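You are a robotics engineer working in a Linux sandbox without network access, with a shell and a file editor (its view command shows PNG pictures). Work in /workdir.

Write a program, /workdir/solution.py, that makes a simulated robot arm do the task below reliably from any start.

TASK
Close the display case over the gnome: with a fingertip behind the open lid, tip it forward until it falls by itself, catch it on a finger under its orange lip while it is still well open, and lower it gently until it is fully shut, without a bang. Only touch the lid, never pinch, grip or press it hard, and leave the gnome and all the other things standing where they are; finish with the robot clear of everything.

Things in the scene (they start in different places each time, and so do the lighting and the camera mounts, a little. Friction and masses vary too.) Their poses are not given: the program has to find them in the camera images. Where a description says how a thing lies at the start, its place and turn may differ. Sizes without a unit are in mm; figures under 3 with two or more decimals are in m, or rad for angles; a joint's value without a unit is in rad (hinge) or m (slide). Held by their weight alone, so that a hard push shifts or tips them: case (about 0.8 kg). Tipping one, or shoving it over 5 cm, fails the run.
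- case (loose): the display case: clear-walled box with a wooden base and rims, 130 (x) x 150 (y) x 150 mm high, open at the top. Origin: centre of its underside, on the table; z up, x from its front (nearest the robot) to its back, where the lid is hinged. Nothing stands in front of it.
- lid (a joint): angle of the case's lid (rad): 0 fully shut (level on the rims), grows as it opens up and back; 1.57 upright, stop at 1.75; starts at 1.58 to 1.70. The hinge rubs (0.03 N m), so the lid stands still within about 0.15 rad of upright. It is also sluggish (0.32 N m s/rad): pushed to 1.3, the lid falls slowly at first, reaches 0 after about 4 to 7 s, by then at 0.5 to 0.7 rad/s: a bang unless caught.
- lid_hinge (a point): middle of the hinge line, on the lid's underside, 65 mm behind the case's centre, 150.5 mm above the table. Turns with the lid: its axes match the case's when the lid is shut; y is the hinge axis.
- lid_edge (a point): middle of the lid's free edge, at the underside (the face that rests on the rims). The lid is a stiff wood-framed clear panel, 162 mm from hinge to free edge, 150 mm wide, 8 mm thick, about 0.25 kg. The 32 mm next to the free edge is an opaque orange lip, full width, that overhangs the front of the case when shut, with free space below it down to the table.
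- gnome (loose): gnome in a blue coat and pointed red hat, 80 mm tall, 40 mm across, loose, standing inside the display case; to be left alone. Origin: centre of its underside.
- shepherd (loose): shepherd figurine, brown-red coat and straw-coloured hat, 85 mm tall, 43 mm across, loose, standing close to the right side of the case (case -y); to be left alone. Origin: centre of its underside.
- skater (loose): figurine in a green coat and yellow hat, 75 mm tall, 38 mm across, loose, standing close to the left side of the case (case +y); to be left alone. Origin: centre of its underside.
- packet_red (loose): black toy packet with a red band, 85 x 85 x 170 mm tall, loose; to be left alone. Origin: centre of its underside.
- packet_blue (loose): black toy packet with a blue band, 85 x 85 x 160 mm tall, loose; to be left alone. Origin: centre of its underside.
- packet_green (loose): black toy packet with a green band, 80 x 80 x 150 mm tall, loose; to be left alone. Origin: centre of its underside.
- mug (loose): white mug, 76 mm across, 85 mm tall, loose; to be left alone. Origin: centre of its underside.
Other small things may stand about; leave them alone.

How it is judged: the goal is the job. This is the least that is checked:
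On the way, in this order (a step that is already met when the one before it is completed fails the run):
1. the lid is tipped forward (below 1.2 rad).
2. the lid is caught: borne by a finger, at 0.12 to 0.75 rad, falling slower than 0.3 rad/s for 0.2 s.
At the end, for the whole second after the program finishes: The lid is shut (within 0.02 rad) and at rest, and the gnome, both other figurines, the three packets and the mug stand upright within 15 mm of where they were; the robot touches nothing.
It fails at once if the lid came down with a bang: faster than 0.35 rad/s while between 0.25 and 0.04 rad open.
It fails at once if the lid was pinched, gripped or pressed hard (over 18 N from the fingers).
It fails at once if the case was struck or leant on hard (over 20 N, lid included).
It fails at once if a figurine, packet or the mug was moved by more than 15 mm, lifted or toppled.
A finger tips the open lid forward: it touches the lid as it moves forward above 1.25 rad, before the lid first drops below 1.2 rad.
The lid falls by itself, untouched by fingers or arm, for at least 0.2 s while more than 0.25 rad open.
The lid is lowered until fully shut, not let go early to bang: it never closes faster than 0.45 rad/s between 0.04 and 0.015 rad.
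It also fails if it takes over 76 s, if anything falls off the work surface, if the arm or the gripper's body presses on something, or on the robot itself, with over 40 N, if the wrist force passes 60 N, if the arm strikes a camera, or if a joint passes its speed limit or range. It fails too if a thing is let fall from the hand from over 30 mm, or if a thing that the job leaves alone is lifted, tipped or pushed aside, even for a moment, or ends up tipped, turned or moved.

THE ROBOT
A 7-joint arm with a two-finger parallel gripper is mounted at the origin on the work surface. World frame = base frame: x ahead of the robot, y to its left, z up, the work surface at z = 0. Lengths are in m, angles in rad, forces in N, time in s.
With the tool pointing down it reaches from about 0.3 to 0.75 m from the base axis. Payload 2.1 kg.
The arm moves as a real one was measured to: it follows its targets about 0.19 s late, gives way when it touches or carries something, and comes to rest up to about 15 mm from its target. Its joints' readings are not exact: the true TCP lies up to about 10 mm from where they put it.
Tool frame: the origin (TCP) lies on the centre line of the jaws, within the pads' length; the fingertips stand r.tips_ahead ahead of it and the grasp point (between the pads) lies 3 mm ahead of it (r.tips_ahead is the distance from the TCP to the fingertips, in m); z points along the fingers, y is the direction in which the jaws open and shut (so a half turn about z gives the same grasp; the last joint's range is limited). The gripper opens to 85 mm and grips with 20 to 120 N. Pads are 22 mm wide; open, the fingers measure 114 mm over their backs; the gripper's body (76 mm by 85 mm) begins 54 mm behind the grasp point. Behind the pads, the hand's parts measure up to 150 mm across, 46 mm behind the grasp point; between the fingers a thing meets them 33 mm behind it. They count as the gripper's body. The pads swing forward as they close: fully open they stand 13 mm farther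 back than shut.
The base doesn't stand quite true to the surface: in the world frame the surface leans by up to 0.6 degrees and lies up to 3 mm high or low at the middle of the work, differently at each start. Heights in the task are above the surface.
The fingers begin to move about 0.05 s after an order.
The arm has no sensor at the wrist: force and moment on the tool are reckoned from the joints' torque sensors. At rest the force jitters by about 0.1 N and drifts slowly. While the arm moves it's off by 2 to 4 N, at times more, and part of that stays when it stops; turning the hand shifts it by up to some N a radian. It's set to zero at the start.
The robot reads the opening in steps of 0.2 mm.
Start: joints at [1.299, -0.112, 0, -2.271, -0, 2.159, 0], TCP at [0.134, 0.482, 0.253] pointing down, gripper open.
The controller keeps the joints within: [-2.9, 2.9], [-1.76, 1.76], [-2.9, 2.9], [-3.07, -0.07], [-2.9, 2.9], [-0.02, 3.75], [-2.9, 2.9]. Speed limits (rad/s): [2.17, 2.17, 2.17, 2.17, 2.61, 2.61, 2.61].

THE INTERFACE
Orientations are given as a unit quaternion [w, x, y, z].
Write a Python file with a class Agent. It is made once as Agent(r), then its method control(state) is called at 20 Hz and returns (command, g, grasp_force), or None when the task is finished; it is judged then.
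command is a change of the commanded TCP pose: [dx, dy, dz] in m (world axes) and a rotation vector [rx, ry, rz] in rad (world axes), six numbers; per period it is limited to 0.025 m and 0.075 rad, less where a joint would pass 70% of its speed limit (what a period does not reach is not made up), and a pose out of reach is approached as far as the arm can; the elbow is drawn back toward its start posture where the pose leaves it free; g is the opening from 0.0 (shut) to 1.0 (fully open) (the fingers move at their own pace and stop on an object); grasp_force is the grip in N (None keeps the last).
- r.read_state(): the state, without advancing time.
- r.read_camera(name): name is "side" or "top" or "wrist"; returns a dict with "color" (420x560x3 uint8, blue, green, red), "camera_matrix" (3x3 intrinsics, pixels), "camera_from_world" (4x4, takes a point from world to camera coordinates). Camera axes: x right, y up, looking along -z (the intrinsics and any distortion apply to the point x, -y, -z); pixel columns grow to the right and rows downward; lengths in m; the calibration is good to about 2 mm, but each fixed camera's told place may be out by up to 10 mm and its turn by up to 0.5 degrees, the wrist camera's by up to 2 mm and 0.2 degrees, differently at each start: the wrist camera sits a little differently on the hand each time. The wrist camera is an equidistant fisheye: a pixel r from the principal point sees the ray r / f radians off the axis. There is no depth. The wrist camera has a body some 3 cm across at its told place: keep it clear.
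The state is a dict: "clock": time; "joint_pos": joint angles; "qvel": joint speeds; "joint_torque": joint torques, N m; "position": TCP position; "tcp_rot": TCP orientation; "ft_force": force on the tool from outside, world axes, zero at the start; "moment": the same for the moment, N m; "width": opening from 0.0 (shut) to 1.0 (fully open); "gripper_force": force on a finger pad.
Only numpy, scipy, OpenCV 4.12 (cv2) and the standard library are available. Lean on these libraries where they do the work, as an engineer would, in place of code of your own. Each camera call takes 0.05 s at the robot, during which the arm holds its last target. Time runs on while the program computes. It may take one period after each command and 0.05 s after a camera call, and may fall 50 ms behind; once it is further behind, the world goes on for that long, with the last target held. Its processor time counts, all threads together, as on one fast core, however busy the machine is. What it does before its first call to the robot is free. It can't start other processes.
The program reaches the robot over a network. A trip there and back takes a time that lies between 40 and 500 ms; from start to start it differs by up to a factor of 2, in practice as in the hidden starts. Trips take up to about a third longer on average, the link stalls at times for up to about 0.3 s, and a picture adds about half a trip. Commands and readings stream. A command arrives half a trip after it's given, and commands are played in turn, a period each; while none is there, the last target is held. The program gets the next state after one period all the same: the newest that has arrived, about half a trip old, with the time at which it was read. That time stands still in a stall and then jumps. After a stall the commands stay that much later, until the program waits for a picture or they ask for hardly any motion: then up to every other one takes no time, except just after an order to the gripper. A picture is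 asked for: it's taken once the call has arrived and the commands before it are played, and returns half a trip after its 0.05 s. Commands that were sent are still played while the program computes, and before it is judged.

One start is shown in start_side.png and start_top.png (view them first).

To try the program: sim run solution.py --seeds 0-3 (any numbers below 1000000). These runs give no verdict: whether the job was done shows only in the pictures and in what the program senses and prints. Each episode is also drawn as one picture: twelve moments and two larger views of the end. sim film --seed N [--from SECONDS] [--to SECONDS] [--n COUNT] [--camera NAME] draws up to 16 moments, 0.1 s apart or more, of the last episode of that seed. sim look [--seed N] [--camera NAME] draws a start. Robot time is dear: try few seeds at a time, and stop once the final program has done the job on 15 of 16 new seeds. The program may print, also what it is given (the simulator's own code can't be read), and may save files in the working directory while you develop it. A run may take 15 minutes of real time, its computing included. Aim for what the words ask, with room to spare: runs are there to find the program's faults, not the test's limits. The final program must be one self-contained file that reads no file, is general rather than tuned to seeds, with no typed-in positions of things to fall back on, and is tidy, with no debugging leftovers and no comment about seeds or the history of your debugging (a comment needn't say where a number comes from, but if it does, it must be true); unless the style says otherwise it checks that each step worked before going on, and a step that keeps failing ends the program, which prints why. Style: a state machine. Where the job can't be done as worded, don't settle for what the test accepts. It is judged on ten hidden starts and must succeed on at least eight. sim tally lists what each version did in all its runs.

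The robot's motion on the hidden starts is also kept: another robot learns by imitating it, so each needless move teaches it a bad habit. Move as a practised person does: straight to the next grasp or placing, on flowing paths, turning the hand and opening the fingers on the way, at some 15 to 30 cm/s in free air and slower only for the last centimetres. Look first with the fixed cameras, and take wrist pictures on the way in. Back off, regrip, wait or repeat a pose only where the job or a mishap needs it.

View /workdir/start_side.png

View /workdir/start_top.png

```bash
cd /workdir; ls -la; sim --help; sim run --help; sim look --help; sim film --help; nproc; python3 -V
```

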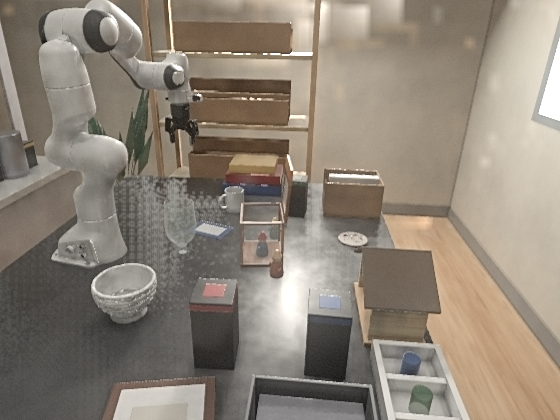

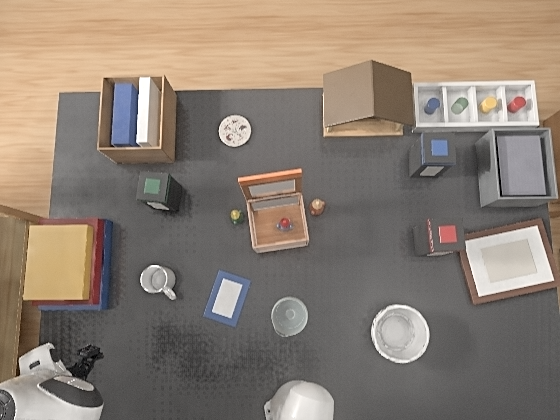

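```text
total 632
drwxr-xr-x  3 agent agent   4096 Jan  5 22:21 .
drwxr-xr-x 23 root  root    4096 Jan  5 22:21 ..
drwxr-xr-x  2 agent agent   4096 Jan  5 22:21 pics
-rw-r--r--  1 agent agent 322884 Jan  1  1970 start_side.png
-rw-r--r--  1 agent agent 311269 Jan  1  1970 start_top.png
usage: sim [-h] {run,look,film,tally} ...

positional arguments:
  {run,look,film,tally}

options:
  -h, --help            show this help message and exit
usage: sim run [-h] [--seeds SEEDS] [--film] program

positional arguments:
  program

options:
  -h, --help     show this help message and exit
  --seeds SEEDS
  --film
usage: sim look [-h] [--seed SEED] [--camera CAMERA]

options:
  -h, --help       show this help message and exit
  --seed SEED
  --camera CAMERA
usage: sim film [-h] [--seed SEED] [--from START] [--to STOP] [--n N]
                [--camera CAMERA]

options:
  -h, --help       show this help message and exit
  --seed SEED
  --from START
  --to STOP
  --n N
  --camera CAMERA
4
Python 3.13.15
```

```bash
cd /workdir; for s in 0 1 2 3; do sim look --seed $s; done; sim look --seed 1 --camera wrist; ls -la pics; python3 -c "import cv2,scipy,numpy;print(cv2.__version__,scipy.__version__)"; pip list 2>/dev/null
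```

```text
picture: /workdir/pics/look_1.png
picture: /workdir/pics/look_2.png
picture: /workdir/pics/look_3.png
picture: /workdir/pics/look_4.png
picture: /workdir/pics/look_5.png
total 1568
drwxr-xr-x 2 agent agent   4096 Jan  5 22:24 .
drwxr-xr-x 3 agent agent   4096 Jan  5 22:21 ..
-rw-r--r-- 1 agent agent 323412 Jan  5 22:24 look_1.png
-rw-r--r-- 1 agent agent 323313 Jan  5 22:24 look_2.png
-rw-r--r-- 1 agent agent 324401 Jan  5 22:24 look_3.png
-rw-r--r-- 1 agent agent 328297 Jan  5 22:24 look_4.png
-rw-r--r-- 1 agent agent 287469 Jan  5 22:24 look_5.png
4.12.0 1.16.1
```

```bash
cd /workdir; mkdir -p data; cat > cap.py <<'E'
import numpy as np, pickle, time, os
class Agent:
    def __init__(s,r):
        s.r=r
    def control(s,st):
        d={n:s.r.read_camera(n) for n in("side","top","wrist")}
        d['st']=st; d['tips']=s.r.tips_ahead
        print(st, s.r.tips_ahead, s.r.read_state()['clock'], [a for a in dir(s.r) if a[0]!='_'])
        fn='/workdir/data/c_%08d.pkl'%(int(d['top']['color'].sum())%10**8)
        print(fn)
        pickle.dump(d,open(fn,'wb'))
        return None
E
time sim run cap.py --seeds 0-7; ls data
```

View /workdir/pics/look_5.png

```text
seed 0: ran (2.38 s)
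  peaks (forces smoothed over 0.04 s; joint_speed as a share of its limit): {'wrist_N': 0.04, 'joint_speed': 0.0}
  printed:
    {'clock': 0.0, 'joint_pos': array([ 1.29899903e+00, -1.09512558e-01,  2.07126738e-06, -2.27049184e+00,
           -1.14224458e-07,  2.15902012e+00,  1.86928373e-06]), 'qvel': array([-0.00251326, -0.00124912, -0.00240181, -0.00105821,  0.0008491 ,
            0.00356423,  0.00041951]), 'joint_torque': array([ -0.09192349, -26.7120369 ,  -0.15384719,  22.52207067,
             0.56695702,   2.46698408,   0.09943127]), 'position': array([0.13420835, 0.48156527, 0.25239503]), 'tcp_rot': array([ 5.92568349e-04,  7.96386126e-01,  6.04787714e-01, -7.80026993e-04]), 'ft_force': array([0., 0., 0.]), 'moment': array([-0.00400834, -0.00259274, -0.00602917]), 'gripper_force': 0.0, 'width': 1.0011475409836064} 0.022 0.9833 ['MotionError', 'read_camera', 'read_state', 'tips_ahead']
    /workdir/data/c_84890305.pkl
seed 1: ran (2.43 s)
  peaks (forces smoothed over 0.04 s; joint_speed as a share of its limit): {'wrist_N': 0.05, 'joint_speed': 0.0}
  printed:
    {'clock': 0.0, 'joint_pos': array([ 1.29900033e+00, -1.09490413e-01,  2.90458586e-07, -2.27048614e+00,
            2.87207834e-07,  2.15902643e+00, -5.63537957e-07]), 'qvel': array([-0.00208713,  0.00010209,  0.00246367,  0.00180689,  0.00134151,
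            0.00170921,  0.00092516]), 'joint_torque': array([ -0.25893769, -26.45968749,  -0.31595951,  22.65497323,
             0.6150456 ,   2.50436454,   0.09930697]), 'position': array([0.13420908, 0.4815673 , 0.25238709]), 'tcp_rot': array([ 5.95421211e-04,  7.96385598e-01,  6.04788401e-01, -7.84222832e-04]), 'ft_force': array([0., 0., 0.]), 'moment': array([ 0.00594965, -0.01361252,  0.0040274 ]), 'gripper_force': 0.0, 'width': 1.0011475409836064} 0.022 1.0167 ['MotionError', 'read_camera', 'read_state', 'tips_ahead']
    /workdir/data/c_88927332.pkl
seed 2: ran (2.33 s)
  peaks (forces smoothed over 0.04 s; joint_speed as a share of its limit): {'wrist_N': 0.03, 'joint_speed': 0.0}
  printed:
    {'clock': 0.0, 'joint_pos': array([ 1.29900181e+00, -1.09515619e-01,  1.24530101e-06, -2.27049320e+00,
           -1.11142592e-06,  2.15902410e+00,  2.35831353e-07]), 'qvel': array([ 0.00138932,  0.00122057,  0.00078911, -0.00254922,  0.00060363,
            0.00027699,  0.00029945]), 'joint_torque': array([ -0.05076358, -26.7531683 ,  -0.16154081,  22.50503859,
             0.5809558 ,   2.46654424,   0.04268985]), 'position': array([0.13420775, 0.48156619, 0.25239629]), 'tcp_rot': array([ 5.91145938e-04,  7.96384874e-01,  6.04789367e-01, -7.77542920e-04]), 'ft_force': array([0., 0., 0.]), 'moment': array([ 0.0014984 ,  0.00781724, -0.00425756]), 'gripper_force': 0.0, 'width': 1.0011475409836064} 0.022 0.9333 ['MotionError', 'read_camera', 'read_state', 'tips_ahead']
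    /workdir/data/c_86665832.pkl
seed 3: ran (2.48 s)
  peaks (forces smoothed over 0.04 s; joint_speed as a share of its limit): {'wrist_N': 0.04, 'joint_speed': 0.0}
  printed:
    {'clock': 0.0, 'joint_pos': array([ 1.29900078e+00, -1.09511232e-01, -3.29705300e-05, -2.27049218e+00,
            2.17342379e-06,  2.15902352e+00,  6.89621655e-07]), 'qvel': array([ 1.36057194e-04,  1.48401442e-03, -6.42844694e-04, -1.24318523e-03,
           -1.94527716e-04, -1.91486863e-03, -1.06789814e-05]), 'joint_torque': array([  0.24129039, -26.68779765,   0.12746587,  22.47271826,
             0.58254145,   2.5005679 ,   0.10822979]), 'position': array([0.13422379, 0.48156163, 0.25239451]), 'tcp_rot': array([ 5.89747143e-04,  7.96396159e-01,  6.04774503e-01, -7.81078367e-04]), 'ft_force': array([0., 0., 0.]), 'moment': array([-0.00395975, -0.00550477, -0.00841774]), 'gripper_force': 0.0, 'width': 1.0011475409836064} 0.022 1.0667 ['MotionError', 'read_camera', 'read_state', 'tips_ahead']
    /workdir/data/c_91474480.pkl
seed 4: ran (2.26 s)
  peaks (forces smoothed over 0.04 s; joint_speed as a share of its limit): {'wrist_N': 0.04, 'joint_speed': 0.0}
  printed:
    {'clock': 0.0, 'joint_pos': array([ 1.29900068e+00, -1.09488843e-01,  7.75807499e-07, -2.27048351e+00,
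            4.91123533e-07,  2.15902597e+00, -1.92933263e-06]), 'qvel': array([-7.87520996e-04, -8.50737227e-04, -1.31105181e-03,  4.13326513e-04,
            9.15051576e-04, -2.46317733e-04,  5.31938766e-05]), 'joint_torque': array([ -0.17860625, -26.53754474,  -0.31019309,  22.60694778,
             0.55853511,   2.55783958,   0.03069592]), 'position': array([0.13420886, 0.4815682 , 0.25238745]), 'tcp_rot': array([ 5.95193925e-04,  7.96384967e-01,  6.04789232e-01, -7.84020287e-04]), 'ft_force': array([0., 0., 0.]), 'moment': array([ 0.01563526, -0.0112299 ,  0.01679048]), 'gripper_force': 0.0, 'width': 1.0011475409836064} 0.022 0.8583 ['MotionError', 'read_camera', 'read_state', 'tips_ahead']
    /workdir/data/c_92957308.pkl
seed 5: ran (2.14 s)
  peaks (forces smoothed over 0.04 s; joint_speed as a share of its limit): {'wrist_N': 0.05, 'joint_speed': 0.0}
  printed:
    {'clock': 0.0, 'joint_pos': array([ 1.29900104e+00, -1.09519667e-01,  6.32747524e-07, -2.27049627e+00,
            8.93642783e-07,  2.15902019e+00, -2.33487549e-06]), 'qvel': array([-0.00129637, -0.00246658,  0.00055176, -0.00024401,  0.00108725,
           -0.00322662, -0.0013621 ]), 'joint_torque': array([ -0.07020727, -26.83441851,  -0.17094728,  22.42323563,
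             0.54534205,   2.45121752,   0.12074622]), 'position': array([0.13420758, 0.48156424, 0.25239658]), 'tcp_rot': array([ 5.91340496e-04,  7.96384852e-01,  6.04789394e-01, -7.79235812e-04]), 'ft_force': array([0., 0., 0.]), 'moment': array([-0.00132136,  0.00353686,  0.00566963]), 'gripper_force': 0.0, 'width': 1.0011475409836064} 0.022 0.7667 ['MotionError', 'read_camera', 'read_state', 'tips_ahead']
    /workdir/data/c_86791576.pkl
seed 6: ran (2.56 s)
  peaks (forces smoothed over 0.04 s; joint_speed as a share of its limit): {'wrist_N': 0.03, 'joint_speed': 0.0}
  printed:
    {'clock': 0.0, 'joint_pos': array([ 1.29899897e+00, -1.09498905e-01,  4.37531106e-07, -2.27048805e+00,
           -1.37452359e-06,  2.15902610e+00, -2.11495010e-07]), 'qvel': array([ 7.86656542e-05, -1.21287284e-03, -8.64517976e-04,  6.77938256e-04,
            5.42744274e-04, -7.72402460e-04,  1.95573158e-04]), 'joint_torque': array([ -0.18706292, -26.52472501,  -0.32130302,  22.5799703 ,
             0.52424343,   2.50924304,   0.06267986]), 'position': array([0.13420988, 0.48156689, 0.25239044]), 'tcp_rot': array([ 5.94086946e-04,  7.96385793e-01,  6.04788149e-01, -7.81311117e-04]), 'ft_force': array([0., 0., 0.]), 'moment': array([0.00687864, 0.00250321, 0.00319036]), 'gripper_force': 0.0, 'width': 1.0011475409836064} 0.022 1.1417 ['MotionError', 'read_camera', 'read_state', 'tips_ahead']
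    /workdir/data/c_84652993.pkl
seed 7: ran (2.1 s)
  peaks (forces smoothed over 0.04 s; joint_speed as a share of its limit): {'wrist_N': 0.03, 'joint_speed': 0.0}
  printed:
    {'clock': 0.0, 'joint_pos': array([ 1.29899947e+00, -1.09519804e-01, -5.94624781e-06, -2.27049718e+00,
            5.17742779e-07,  2.15902057e+00, -3.44314361e-07]), 'qvel': array([-2.68489538e-05,  5.69814670e-04,  1.63240484e-03, -1.31997649e-03,
            7.14962890e-04,  7.26500125e-04, -8.33501336e-04]), 'joint_torque': array([  0.12683706, -26.83648799,  -0.11806579,  22.54619407,
             0.5518546 ,   2.40260998,   0.10276882]), 'position': array([0.13421142, 0.4815629 , 0.25239627]), 'tcp_rot': array([ 5.91292912e-04,  7.96387843e-01,  6.04785455e-01, -7.79514232e-04]), 'ft_force': array([0., 0., 0.]), 'moment': array([-0.00839657,  0.00562306,  0.01523322]), 'gripper_force': 0.0, 'width': 1.0011475409836064} 0.022 0.725 ['MotionError', 'read_camera', 'read_state', 'tips_ahead']
    /workdir/data/c_82207590.pkl
8 run
c_82207590.pkl
c_84652993.pkl
c_84890305.pkl
c_86665832.pkl
c_86791576.pkl
c_88927332.pkl
c_91474480.pkl
c_92957308.pkl

real	0m15.839s
user	0m0.051s
sys	0m0.009s
```

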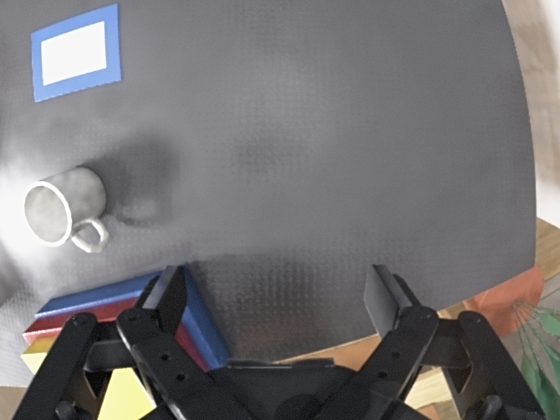

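```bash
cd /workdir/data; i=0; for f in 84890305 88927332 86665832 91474480 92957308 86791576 84652993 82207590; do mv c_$f.pkl s$i.pkl; i=$((i+1)); done; cd ..; cat > v.py <<'E'
import pickle,numpy as np,cv2
from scipy.spatial.transform import Rotation as R
np.set_printoptions(precision=4,suppress=True)
D=[pickle.load(open(f'data/s{i}.pkl','rb')) for i in range(8)]
for d in D[:3]:
  for n in('side','top','wrist'):
    T=np.linalg.inv(d[n]['camera_from_world']);print(n,d[n].keys(),d[n]['camera_matrix'].ravel());print(T[:3])
  q=d['st']['tcp_rot'];Rt=R.from_quat(q,scalar_first=True).as_matrix()
  print('in tool',Rt.T@(T[:3,3]-d['st']['position']));print(Rt.T@T[:3,:3])
for n in('side','top'):
  cv2.imwrite(f'm_{n}.png',np.vstack([np.hstack([d[n]['color'] for d in D[i:i+3]]) for i in(0,3,5)]))
E
python3 v.py
```

View /workdir/m_top.png

View /workdir/m_side.png

```text
side dict_keys(['color', 'camera_matrix', 'camera_from_world']) [392.7005   0.     270.6195   0.     392.7005 203.9054   0.       0.
   1.    ]
[[ 0.9955 -0.0407  0.0856  0.6357]
 [ 0.0945  0.3585 -0.9287 -1.0552]
 [ 0.0071  0.9326  0.3608  0.6066]]
top dict_keys(['color', 'camera_matrix', 'camera_from_world']) [452.1804   0.     282.5083   0.     452.1804 214.1053   0.       0.
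   1.    ]
[[-0.0285  0.9783 -0.2054  0.3039]
 [-0.9996 -0.0295 -0.002  -0.0011]
 [-0.0081  0.2053  0.9787  1.3137]]
wrist dict_keys(['color', 'camera_matrix', 'camera_from_world']) [325.1923   0.     269.6295   0.     325.1923 205.8221   0.       0.
   1.    ]
[[-0.9634 -0.2556 -0.0807  0.116 ]
 [ 0.268  -0.9185 -0.2908  0.4059]
 [ 0.0002 -0.3018  0.9534  0.3722]]
in tool [-0.0781  0.0027 -0.1197]
[[-0.0005 -0.9528 -0.3037]
 [-1.      0.0004  0.0003]
 [-0.0002  0.3037 -0.9528]]
side dict_keys(['color', 'camera_matrix', 'camera_from_world']) [392.7005   0.     270.6195   0.     392.7005 203.9054   0.       0.
   1.    ]
[[ 0.9961  0.0024  0.0877  0.6405]
 [ 0.0801  0.3835 -0.9201 -1.0375]
 [-0.0358  0.9236  0.3818  0.6243]]
top dict_keys(['color', 'camera_matrix', 'camera_from_world']) [452.1804   0.     282.5083   0.     452.1804 214.1053   0.       0.
   1.    ]
[[-0.0401  0.9778 -0.2057  0.2922]
 [-0.9991 -0.0416 -0.0028  0.0191]
 [-0.0113  0.2054  0.9786  1.3308]]
wrist dict_keys(['color', 'camera_matrix', 'camera_from_world']) [325.1923   0.     269.6295   0.     325.1923 205.8221   0.       0.
   1.    ]
[[-0.9634 -0.2556 -0.0807  0.116 ]
 [ 0.268  -0.9185 -0.2908  0.4059]
 [ 0.0002 -0.3018  0.9534  0.3722]]
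in tool [-0.0781  0.0027 -0.1197]
[[-0.0005 -0.9528 -0.3037]
 [-1.      0.0004  0.0003]
 [-0.0002  0.3037 -0.9528]]
side dict_keys(['color', 'camera_matrix', 'camera_from_world']) [392.7005   0.     270.6195   0.     392.7005 203.9054   0.       0.
   1.    ]
[[ 0.9961 -0.0508  0.0728  0.6316]
 [ 0.0869  0.3942 -0.9149 -1.0359]
 [ 0.0178  0.9176  0.3971  0.6396]]
top dict_keys(['color', 'camera_matrix', 'camera_from_world']) [452.1804   0.     282.5083   0.     452.1804 214.1053   0.       0.
   1.    ]
[[-0.106   0.9714 -0.2126  0.2938]
 [-0.9944 -0.1048  0.017   0.0241]
 [-0.0058  0.2132  0.977   1.3378]]
wrist dict_keys(['color', 'camera_matrix', 'camera_from_world']) [325.1923   0.     269.6295   0.     325.1923 205.8221   0.       0.
   1.    ]
[[-0.9634 -0.2556 -0.0807  0.116 ]
 [ 0.268  -0.9185 -0.2908  0.4059]
 [ 0.0002 -0.3018  0.9534  0.3722]]
in tool [-0.0781  0.0027 -0.1197]
[[-0.0005 -0.9528 -0.3037]
 [-1.      0.0004  0.0003]
 [-0.0002  0.3037 -0.9528]]
```

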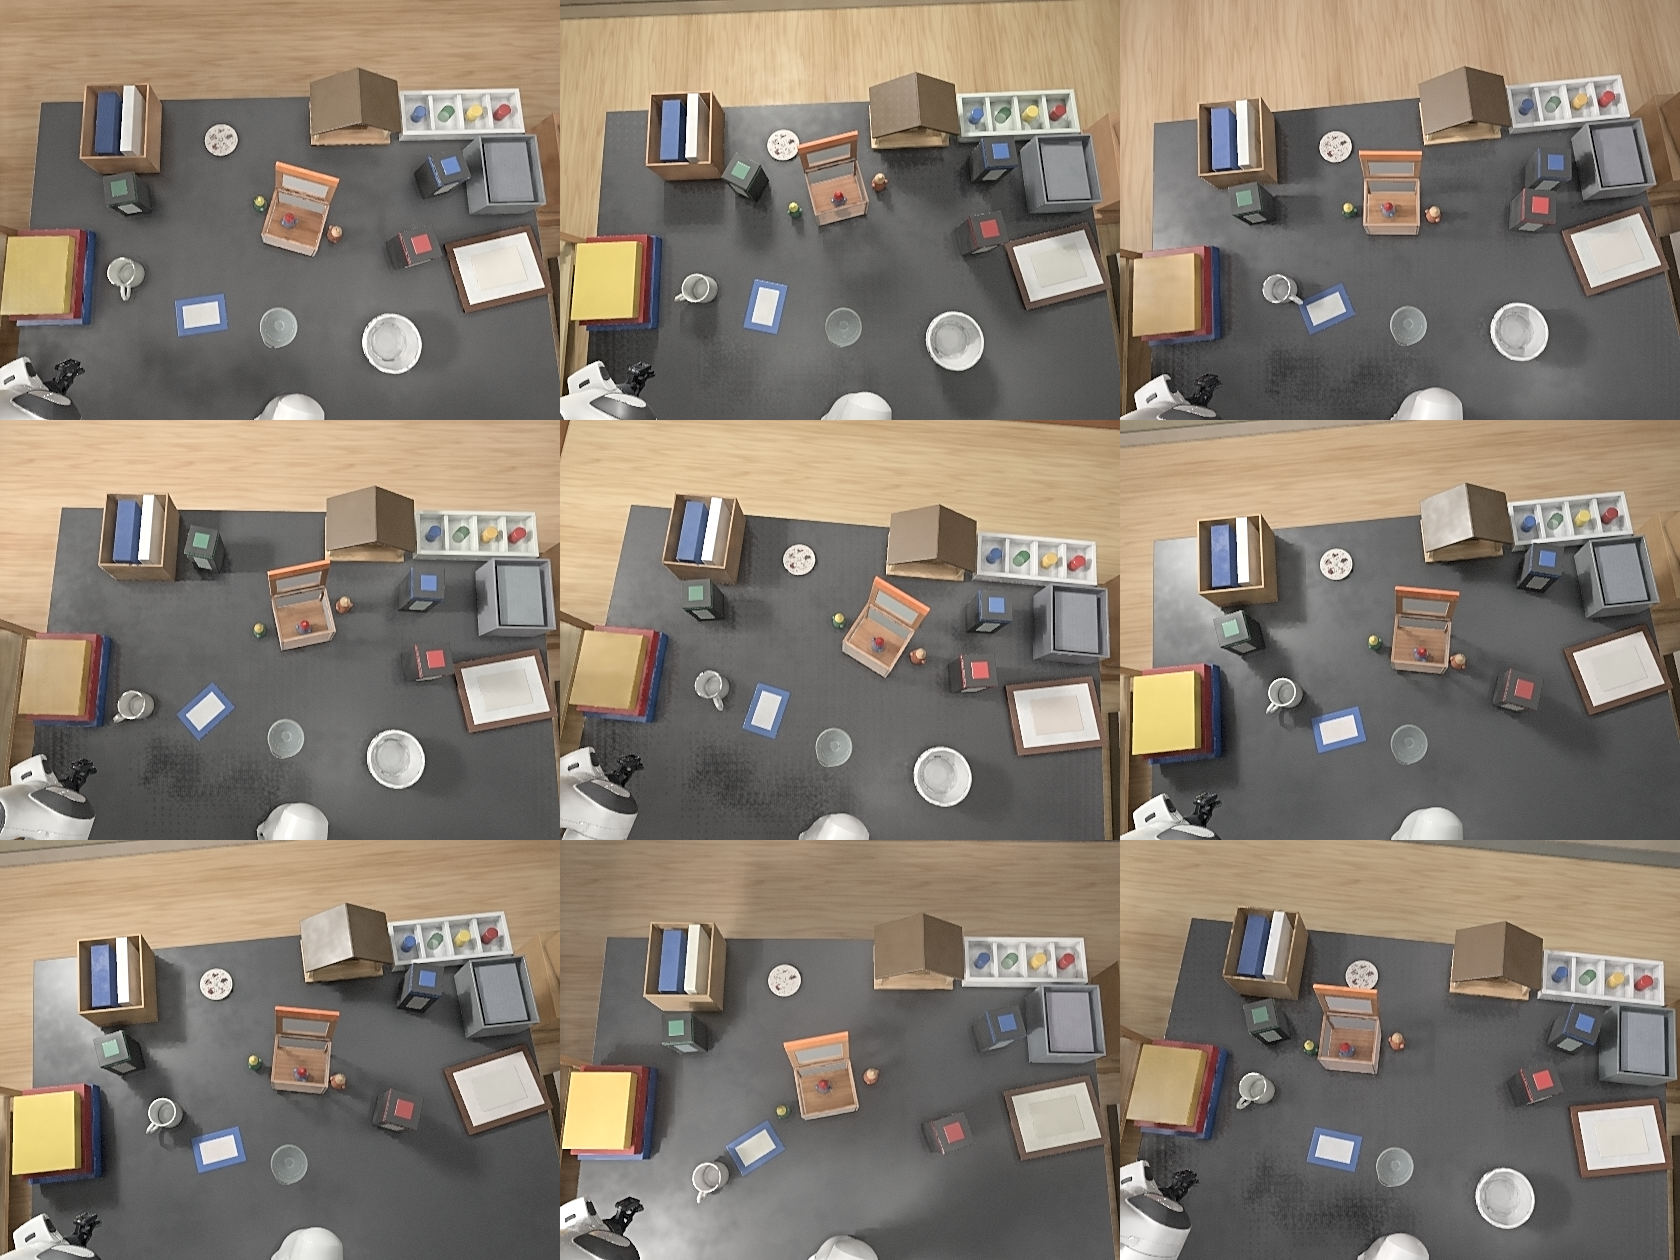

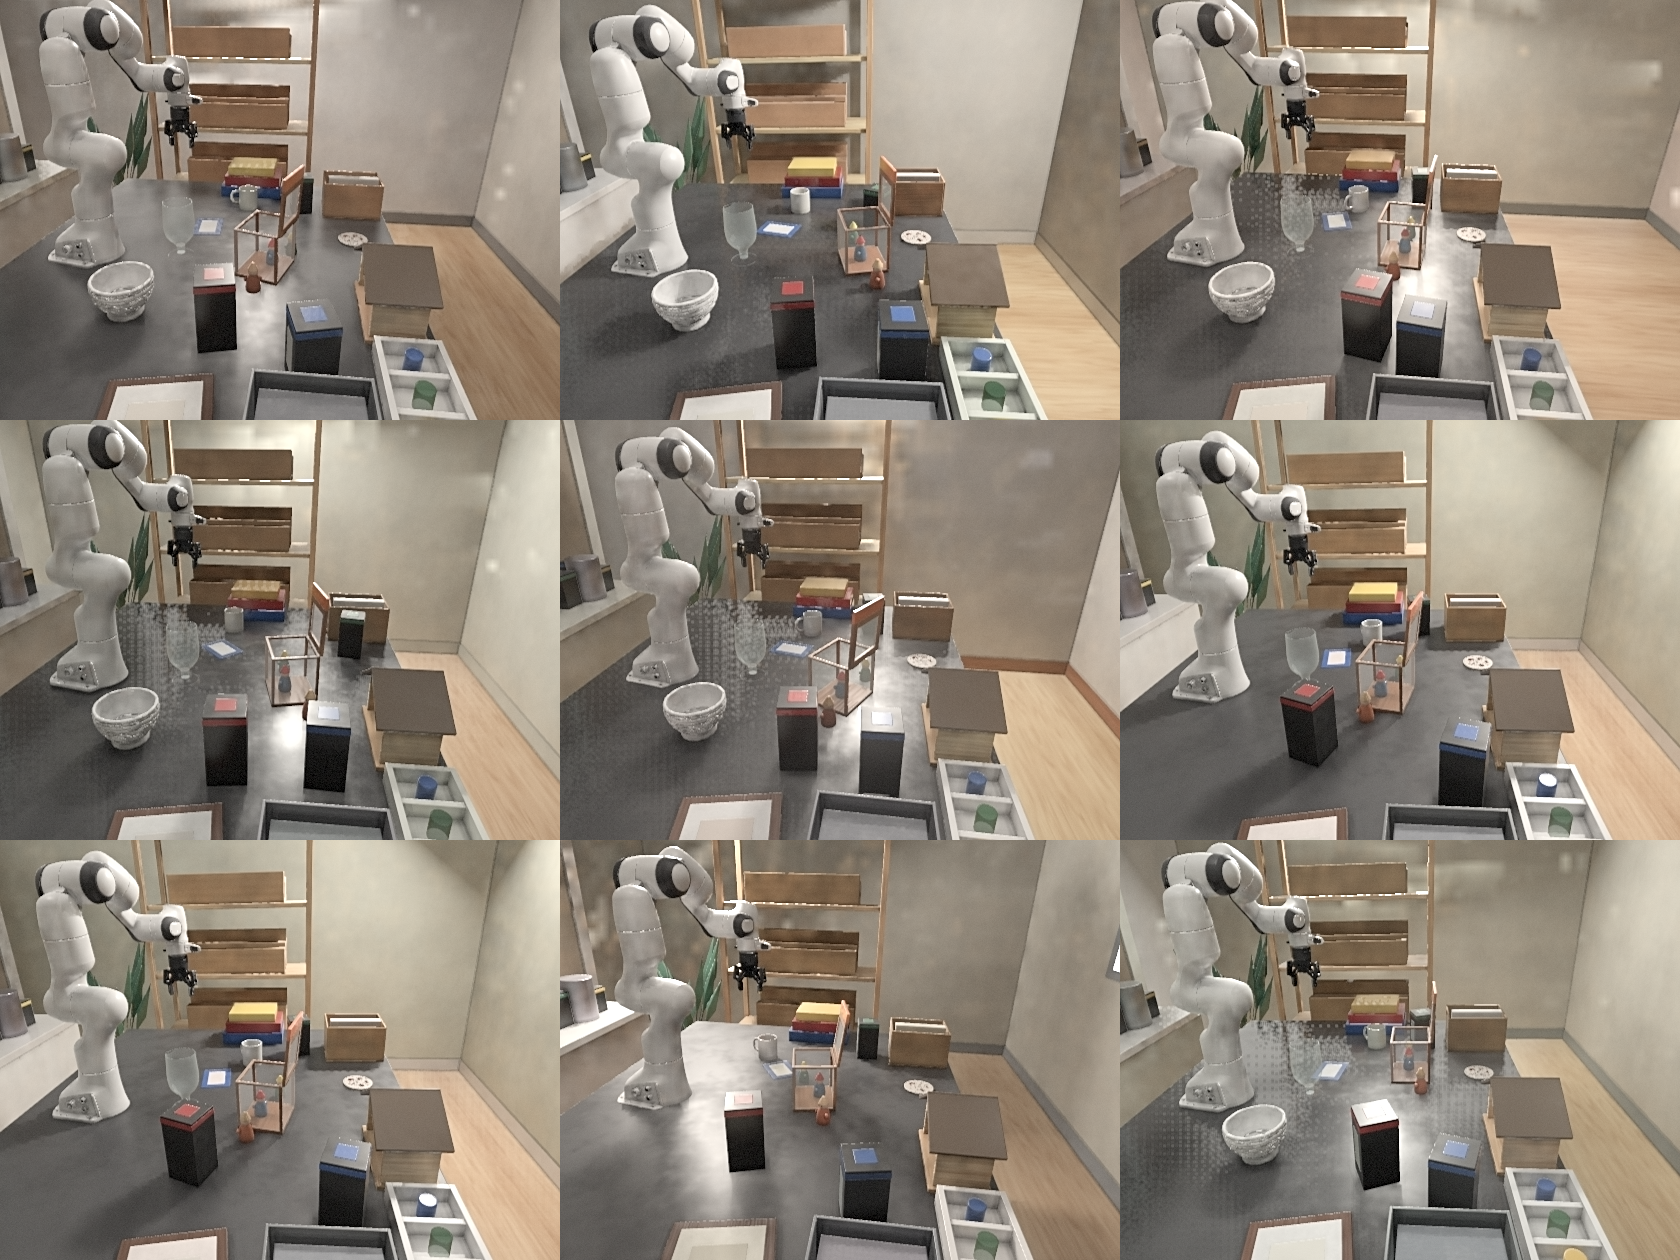

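```bash
cd /workdir; cat > v2.py <<'E'
import pickle,numpy as np,cv2
np.set_printoptions(precision=4,suppress=True)
D=[pickle.load(open(f'data/s{i}.pkl','rb')) for i in range(8)]
def proj(c,P):
    p=c['camera_from_world']@np.r_[P,1];p=np.array([p[0],-p[1],-p[2]]);u=c['camera_matrix']@p;return u[:2]/u[2]
def back(c,u,z):
    T=np.linalg.inv(c['camera_from_world']);d=np.linalg.inv(c['camera_matrix'])@np.r_[u,1];d=T[:3,:3]@(d*[1,-1,-1]);return T[:3,3]+d*(z-T[2,3])/d[2]
lips=[(307,170),(268,137),(272,152),(298,145),(343,172),(308,170),(256,197),(226,147)]
rows=[]
for d,l in zip(D,lips):
    P=back(d['top'],l,.312);print(P)
    r=[]
    for n in('top','side'):
        u=proj(d[n],[P[0]-.05,P[1],.15]).astype(int)
        r.append(cv2.resize(d[n]['color'][u[1]-70:u[1]+70,u[0]-60:u[0]+60],None,fx=3.5,fy=3.5,interpolation=cv2.INTER_CUBIC))
    rows.append(np.vstack(r))
    print(cv2.cvtColor(d['top']['color'],cv2.COLOR_BGR2HSV)[l[1]-3:l[1]+12,l[0]].T)
cv2.imwrite('z.png',np.vstack([np.hstack(rows[:4]),np.hstack(rows[4:])]))
d=D[0];b=back(d['side'],(180,251),0);print('glass',b,[ (z,proj(d['side'],[b[0],b[1],z])) for z in(.14,.16,.18)],back(d['top'],(278,327),.17),back(d['top'],(278,308),.17))
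E
python3 v2.py
```

View /workdir/z.png

```text
[ 0.6165 -0.0585  0.312 ]
[[ 10  11  11  11  12  12  11  11  11  11  11  12  12  11  13]
 [ 45  87  97  93 102 112 128 149 143 137 128 121 113  85  50]
 [101 105 157 231 255 255 252 215 221 219 215 196 170 165 192]]
[0.6959 0.049  0.312 ]
[[ 13  11  11  10  11  11  10  10  10  10  10  10  10  10  11]
 [ 17  38  68  73  77  91 102 144 174 159 143 132 131 133  78]
 [136 136 136 202 255 255 250 175 138 143 146 141 121  94 118]]
[0.671  0.0152 0.312 ]
[[ 10  10  11  11  11  11  11  11  11  11  11  11  12  12  12]
 [ 73  98  96 100 111 130 168 156 144 133 120 106  88  53  31]
 [112 146 218 255 255 228 170 175 175 173 164 149 134 148 166]]
[ 0.66   -0.0086  0.312 ]
[[ 10  10  10  11  11  11  11  11  11  11  11  11  11  11  12]
 [ 28  60 107  95  95 102 111 152 167 149 138 125 125  90  49]
 [109 111 112 196 255 255 252 175 145 149 144 135 110 113 147]]
[ 0.6227 -0.1125  0.312 ]
[[  9  10   9   9  10  10  10  10  10  10  10  10  10  11  11]
 [ 44  78 114  97  98 109 124 135 155 152 145 137 124 114 103]
 [ 99 102 116 199 252 255 255 245 215 217 220 218 216 202 180]]
[ 0.5987 -0.0645  0.312 ]
[[  9   9   9   9   9   9   9   9   9   9  10  10  11  12  13]
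 [ 72 105 100 102 112 127 180 159 150 141 133 130 104  64  36]
 [110 131 205 250 248 219 147 156 153 148 136 116 108 123 150]]
[0.5581 0.0618 0.312 ]
[[  9  10  11  11  11  12  11  11  11  11  12  12  12  13  13]
 [ 43  77  98  99 106 117 123 137 133 131 123 115 101  75  50]
 [120 120 153 218 253 255 255 237 237 232 226 208 192 188 190]]
[0.6504 0.1725 0.312 ]
[[ 10  10  11  11  11  11  11  11  11  11  11  11  11  11  10]
 [ 78 108 118  99 103 116 128 165 150 142 130 124 115  87  49]
 [ 59  80 123 212 252 251 231 175 184 182 178 161 137 129 156]]
glass [0.2387 0.0498 0.    ] [(0.14, array([176.5928, 211.2003])), (0.16, array([176.083 , 205.2459])), (0.18, array([175.5672, 199.2208]))] [0.2611 0.0204 0.17  ] [0.3068 0.0192 0.17  ]
```

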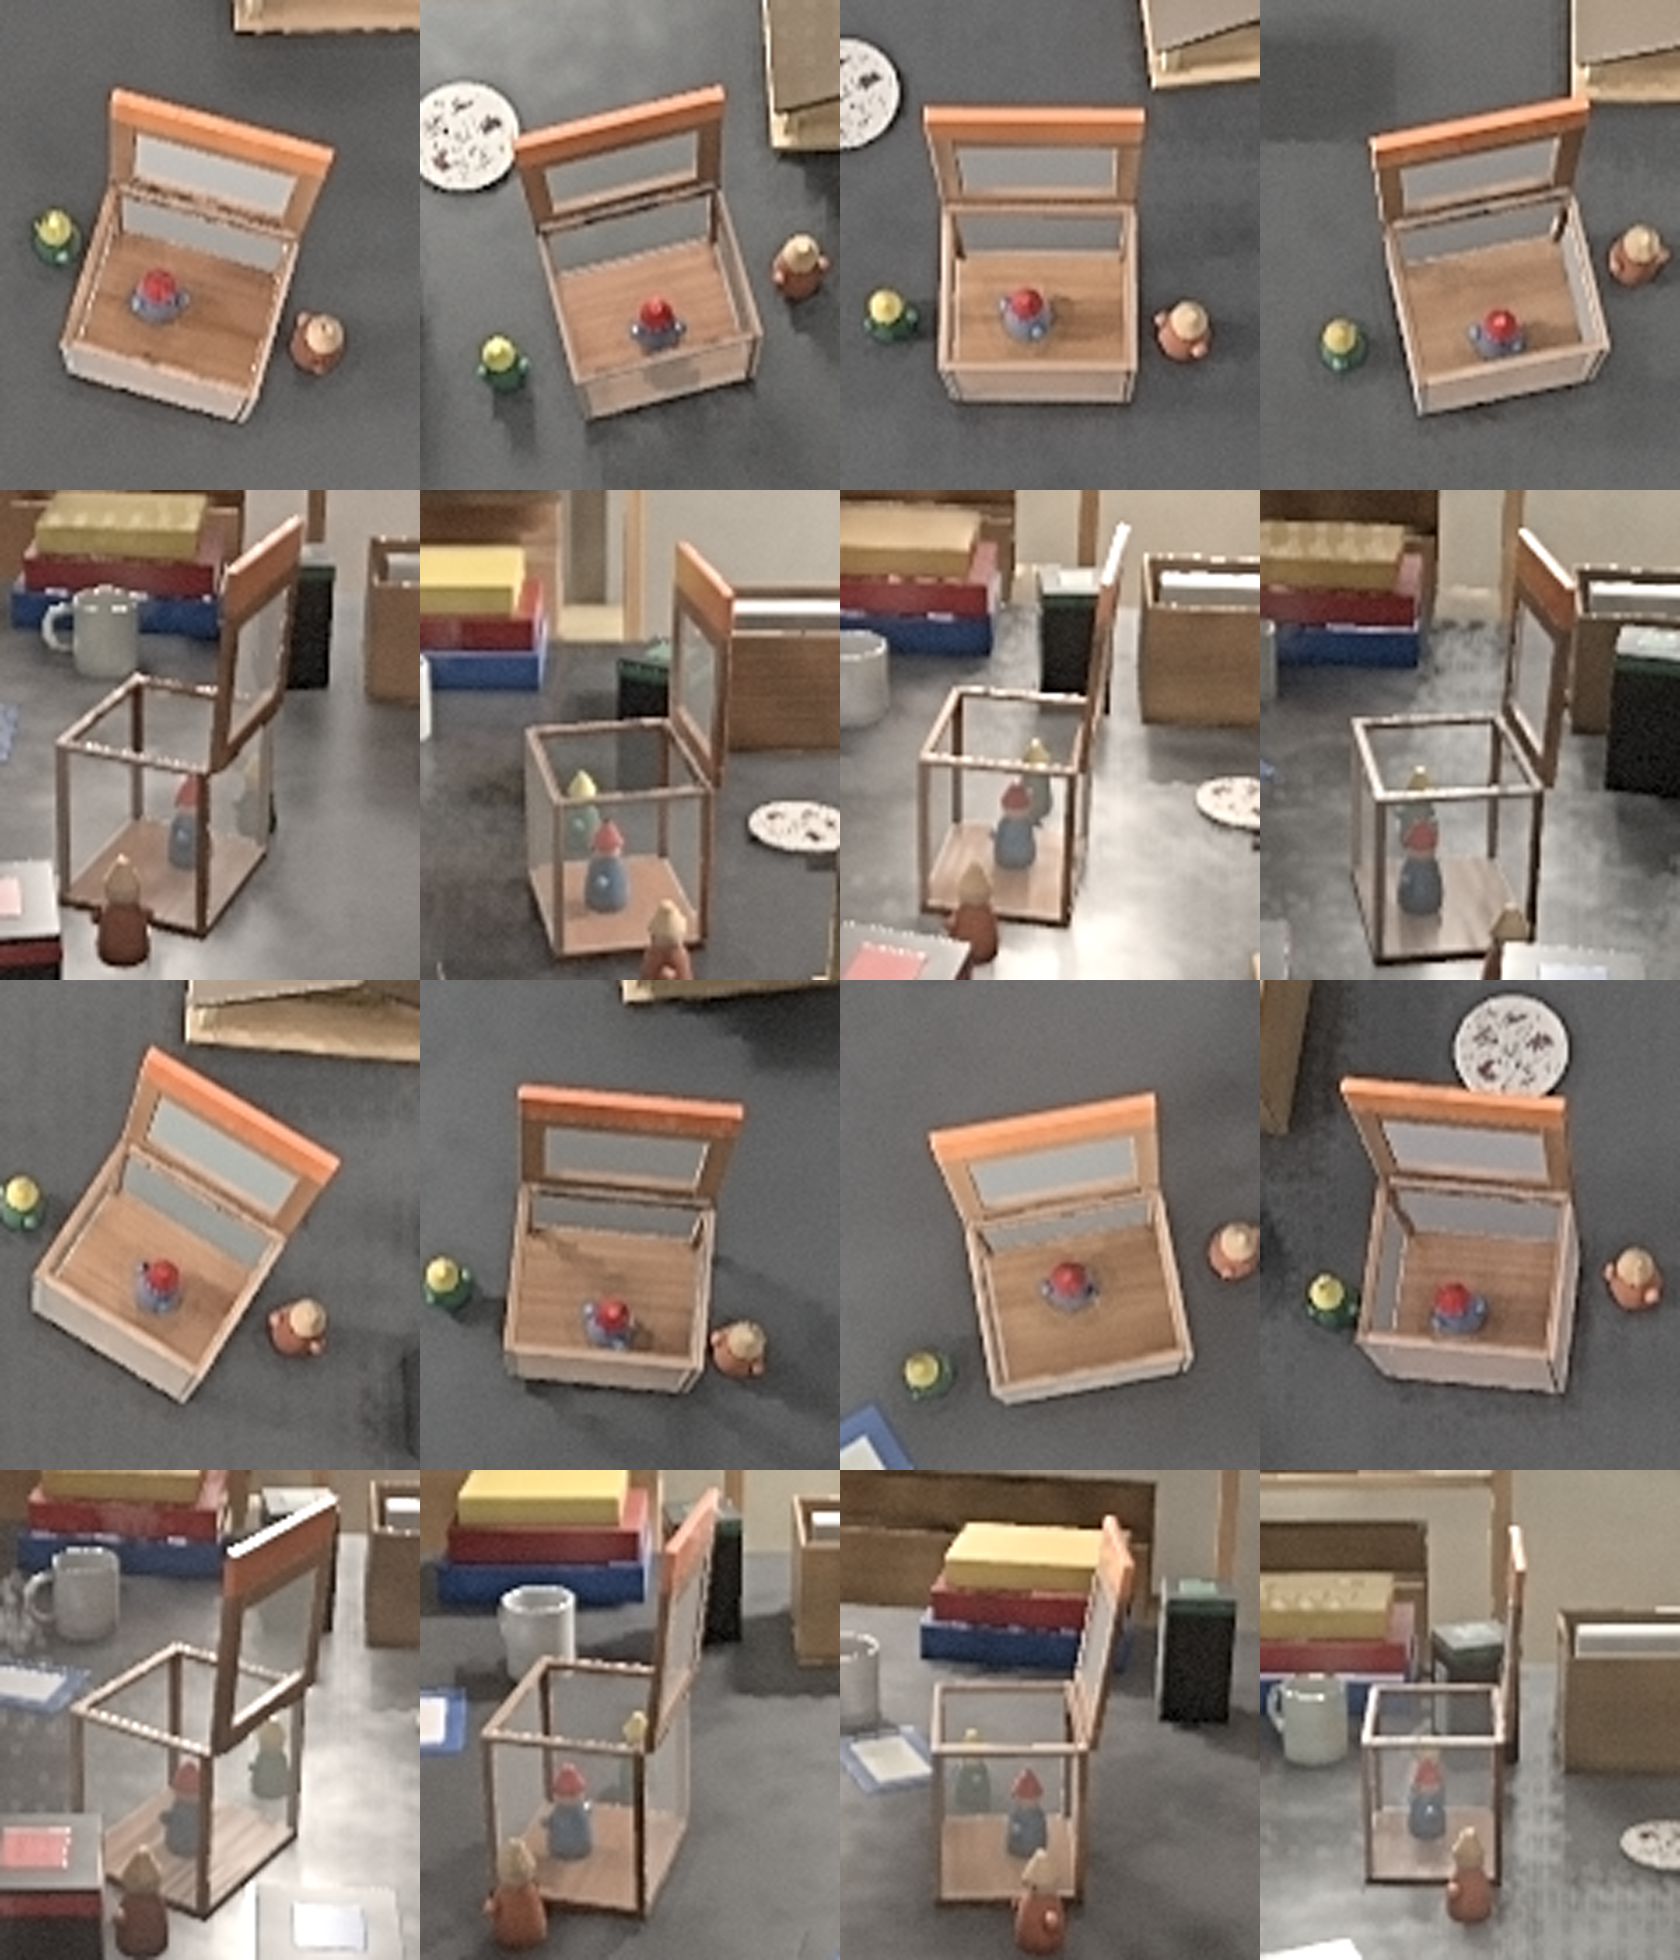

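```bash
cd /workdir; cat > kin.py <<'E'
import numpy as np
from scipy.spatial.transform import Rotation as R, Slerp
np.set_printoptions(precision=2,suppress=True,linewidth=170)
DH=[(0,.333,0),(0,0,-np.pi/2),(0,.316,np.pi/2),(.0825,0,np.pi/2),(-.0825,.384,-np.pi/2),(0,0,np.pi/2),(.088,.107,np.pi/2)]
q0=np.array([1.299,-.1095,0,-2.2705,0,2.159,0])
def frames(q):
    T=np.eye(4);o=[]
    for (a,d,al),t in zip(DH,q):
        c,s,ca,sa=np.cos(t),np.sin(t),np.cos(al),np.sin(al)
        T=T@np.array([[c,-s,0,a],[s*ca,c*ca,-sa,-d*sa],[s*sa,c*sa,ca,d*ca],[0,0,0,1]]);o.append(T)
    return o
T0=np.eye(4);T0[:3,:3]=R.from_quat([5.9e-4,.796386,.604788,-7.8e-4],scalar_first=True).as_matrix();T0[:3,3]=[.13421,.48157,.2524]
X=np.linalg.inv(frames(q0)[-1])@T0
def go(q,p,Rm,n=25):
    T=frames(q)[-1]@X;sl=Slerp([0,1],R.from_matrix([T[:3,:3],Rm]));p0=T[:3,3]
    for s in np.r_[np.linspace(0,1,n),[1]*5]:
        F=frames(q);T=F[-1]@X
        J=np.array([np.r_[np.cross(f[:3,2],T[:3,3]-f[:3,3]),f[:3,2]] for f in F]).T
        e=np.r_[p0+(p-p0)*s-T[:3,3],(sl(s)*R.from_matrix(T[:3,:3]).inv()).as_rotvec()]
        Ji=J.T@np.linalg.inv(J@J.T+1e-4*np.eye(6))
        q=q+Ji@e+(np.eye(7)-Ji@J)@(q0-q)*.1
        q=np.clip(q,[-2.9,-1.76,-2.9,-3.07,-2.9,-.02,-2.9],[2.9,1.76,2.9,-.07,2.9,3.75,2.9])
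    return q,np.linalg.norm(e[:3])
def ori(az,tilt):
    return (R.from_euler('z',az)*R.from_euler('y',np.pi-tilt)).as_matrix()
if __name__=='__main__':
  print(X)
  for x,y,yaw in[(.48,0,0),(.48,0,.4),(.48,0,-.4),(.47,-.15,.1),(.47,-.15,-.6),(.47,.15,.6),(.63,0,.4),(.63,0,-.4),(.61,.18,-.1),(.61,.18,.6),(.61,-.18,.1),(.61,-.18,-.6)]:
    Rc=R.from_euler('z',yaw).as_matrix();c=np.array([x,y,0]);q=q0;print(x,y,yaw)
    for tip,az,tl in[((.12,.04,.295),-90,25),((-.06,.06,.22),-75,52),((-.085,.06,.115),-75,52)]:
        Rm=Rc@ori(np.radians(az),np.radians(tl));p=c+Rc@tip-Rm[:,2]*.022
        q,e=go(q,p,Rm);F=frames(q);print('   ',q,round(e,3),'elbow',F[3][:3,3],'wrist',F[5][:3,3])
E
python3 kin.py
```

```text
[[ 1.   -0.    0.    0.  ]
 [ 0.    1.   -0.   -0.  ]
 [-0.    0.    1.    0.15]
 [ 0.    0.    0.    1.  ]]
0.48 0 0
    [ 0.7   0.23 -0.5  -1.74 -0.33  1.84 -1.26] 0.0 elbow [0.14 0.06 0.62] wrist [0.52 0.13 0.56]
    [ 0.94 -0.1  -0.32 -2.44 -0.89  1.8  -0.74] 0.0 elbow [0.05 0.02 0.66] wrist [0.32 0.22 0.44]
    [ 0.97  0.1  -0.35 -2.53 -0.91  2.01 -0.55] 0.0 elbow [0.09 0.07 0.64] wrist [0.31 0.22 0.35]
0.48 0 0.4
    [ 0.82  0.04 -0.51 -1.98 -0.46  2.02 -1.46] 0.0 elbow [0.09 0.04 0.65] wrist [0.45 0.15 0.55]
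    [ 0.81 -0.44 -0.26 -2.8  -1.21  2.01 -0.89] 0.0 elbow [-0.03 -0.06  0.65] wrist [0.23 0.14 0.44]
    [ 0.84 -0.17 -0.32 -2.86 -1.4   2.17 -0.55] 0.0 elbow [ 0.03 -0.    0.66] wrist [0.23 0.13 0.35]
0.48 0 -0.4
    [ 0.57  0.38 -0.51 -1.54 -0.21  1.66 -1.06] 0.0 elbow [0.18 0.06 0.6 ] wrist [0.57 0.09 0.57]
    [ 0.92  0.22 -0.39 -2.05 -0.59  1.61 -0.69] 0.0 elbow [0.11 0.1  0.63] wrist [0.42 0.26 0.45]
    [ 0.94  0.37 -0.37 -2.14 -0.54  1.81 -0.57] 0.0 elbow [0.13 0.13 0.6 ] wrist [0.4  0.27 0.35]
0.47 -0.15 0.1
    [ 0.66  0.09 -0.68 -1.94 -0.42  2.03 -1.5 ] 0.0 elbow [0.1  0.02 0.64] wrist [0.49 0.01 0.55]
    [ 0.63 -0.43 -0.41 -2.77 -1.27  1.98 -0.88] 0.0 elbow [-0.03 -0.06  0.65] wrist [0.28 0.05 0.44]
    [ 0.67 -0.16 -0.49 -2.83 -1.44  2.17 -0.56] 0.0 elbow [ 0.04 -0.02  0.66] wrist [0.27 0.05 0.35]
0.47 -0.15 -0.6
    [ 0.37  0.41 -0.62 -1.52 -0.17  1.7  -1.17] 0.0 elbow [0.19 0.02 0.6 ] wrist [ 0.57 -0.07  0.56]
    [ 0.76  0.18 -0.53 -2.13 -0.65  1.68 -0.73] 0.0 elbow [0.12 0.06 0.63] wrist [0.46 0.12 0.44]
    [ 0.77  0.35 -0.51 -2.22 -0.59  1.89 -0.62] 0.0 elbow [0.15 0.09 0.61] wrist [0.44 0.13 0.34]
0.47 0.15 0.6
    [ 0.92  0.13 -0.33 -1.87 -0.43  1.96 -1.41] 0.0 elbow [0.09 0.08 0.64] wrist [0.41 0.29 0.56]
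    [ 1.02 -0.3  -0.15 -2.68 -1.11  2.   -0.86] 0.0 elbow [ 0.   -0.02  0.66] wrist [0.2  0.24 0.44]
    [ 1.04 -0.07 -0.19 -2.75 -1.25  2.15 -0.56] 0.0 elbow [0.04 0.04 0.65] wrist [0.2  0.23 0.35]
0.63 0 0.4
    [ 0.52  0.53 -0.35 -1.34 -0.27  1.91 -1.67] 0.0 elbow [0.21 0.09 0.57] wrist [0.59 0.17 0.55]
    [ 0.82 -0.03 -0.47 -2.4  -1.25  2.22 -0.98] 0.0 elbow [0.07 0.02 0.65] wrist [0.38 0.14 0.43]
    [ 0.84  0.18 -0.51 -2.46 -1.4   2.37 -0.7 ] 0.0 elbow [0.12 0.07 0.63] wrist [0.37 0.13 0.34]
0.63 0 -0.4
    [ 0.41  0.6  -0.41 -1.29 -0.12  1.65 -1.16] 0.046 elbow [0.23 0.07 0.55] wrist [0.63 0.09 0.52]
    [ 0.76  0.62 -0.41 -1.5  -0.53  1.57 -0.93] 0.0 elbow [0.2  0.15 0.55] wrist [0.55 0.27 0.43]
    [ 0.78  0.72 -0.39 -1.61 -0.5   1.73 -0.8 ] 0.0 elbow [0.21 0.16 0.52] wrist [0.54 0.28 0.34]
0.61 0.18 -0.1
    [ 0.45  1.22 -0.3  -0.1  -0.1   1.12 -1.21] 0.06 elbow [0.3  0.12 0.37] wrist [0.61 0.29 0.54]
    [ 0.6   1.76 -0.49 -0.07 -0.58  0.55 -1.55] 0.189 elbow [0.27 0.13 0.2 ] wrist [0.58 0.37 0.18]
    [ 0.61  1.76 -0.43 -0.07 -0.55  0.59 -1.41] 0.14 elbow [0.26 0.14 0.2 ] wrist [0.57 0.38 0.18]
0.61 0.18 0.6
    [ 0.7   0.6  -0.24 -1.19 -0.31  1.81 -1.6 ] 0.0 elbow [0.2  0.14 0.55] wrist [0.55 0.33 0.55]
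    [ 0.99  0.05 -0.33 -2.31 -1.16  2.16 -0.98] 0.0 elbow [0.07 0.06 0.64] wrist [0.33 0.26 0.43]
    [ 1.01  0.23 -0.37 -2.38 -1.28  2.29 -0.72] 0.0 elbow [0.1  0.11 0.62] wrist [0.33 0.25 0.34]
0.61 -0.18 0.1
    [ 0.29  0.58 -0.45 -1.29 -0.2   1.89 -1.7 ] 0.0 elbow [0.24 0.03 0.56] wrist [ 0.63 -0.01  0.54]
    [ 0.67 -0.   -0.61 -2.37 -1.24  2.22 -0.99] 0.0 elbow [0.08 0.01 0.65] wrist [0.41 0.03 0.43]
    [ 0.69  0.22 -0.66 -2.44 -1.35  2.4  -0.72] 0.0 elbow [0.13 0.05 0.63] wrist [0.4  0.02 0.34]
0.61 -0.18 -0.6
    [ 0.1   0.89 -0.47 -0.79 -0.03  1.46 -1.28] 0.141 elbow [ 0.29 -0.01  0.48] wrist [ 0.68 -0.07  0.54]
    [ 0.57  0.58 -0.51 -1.61 -0.54  1.68 -0.97] 0.0 elbow [0.22 0.09 0.56] wrist [0.59 0.11 0.43]
    [ 0.58  0.68 -0.49 -1.72 -0.51  1.83 -0.84] 0.0 elbow [0.23 0.11 0.53] wrist [0.57 0.11 0.33]
```

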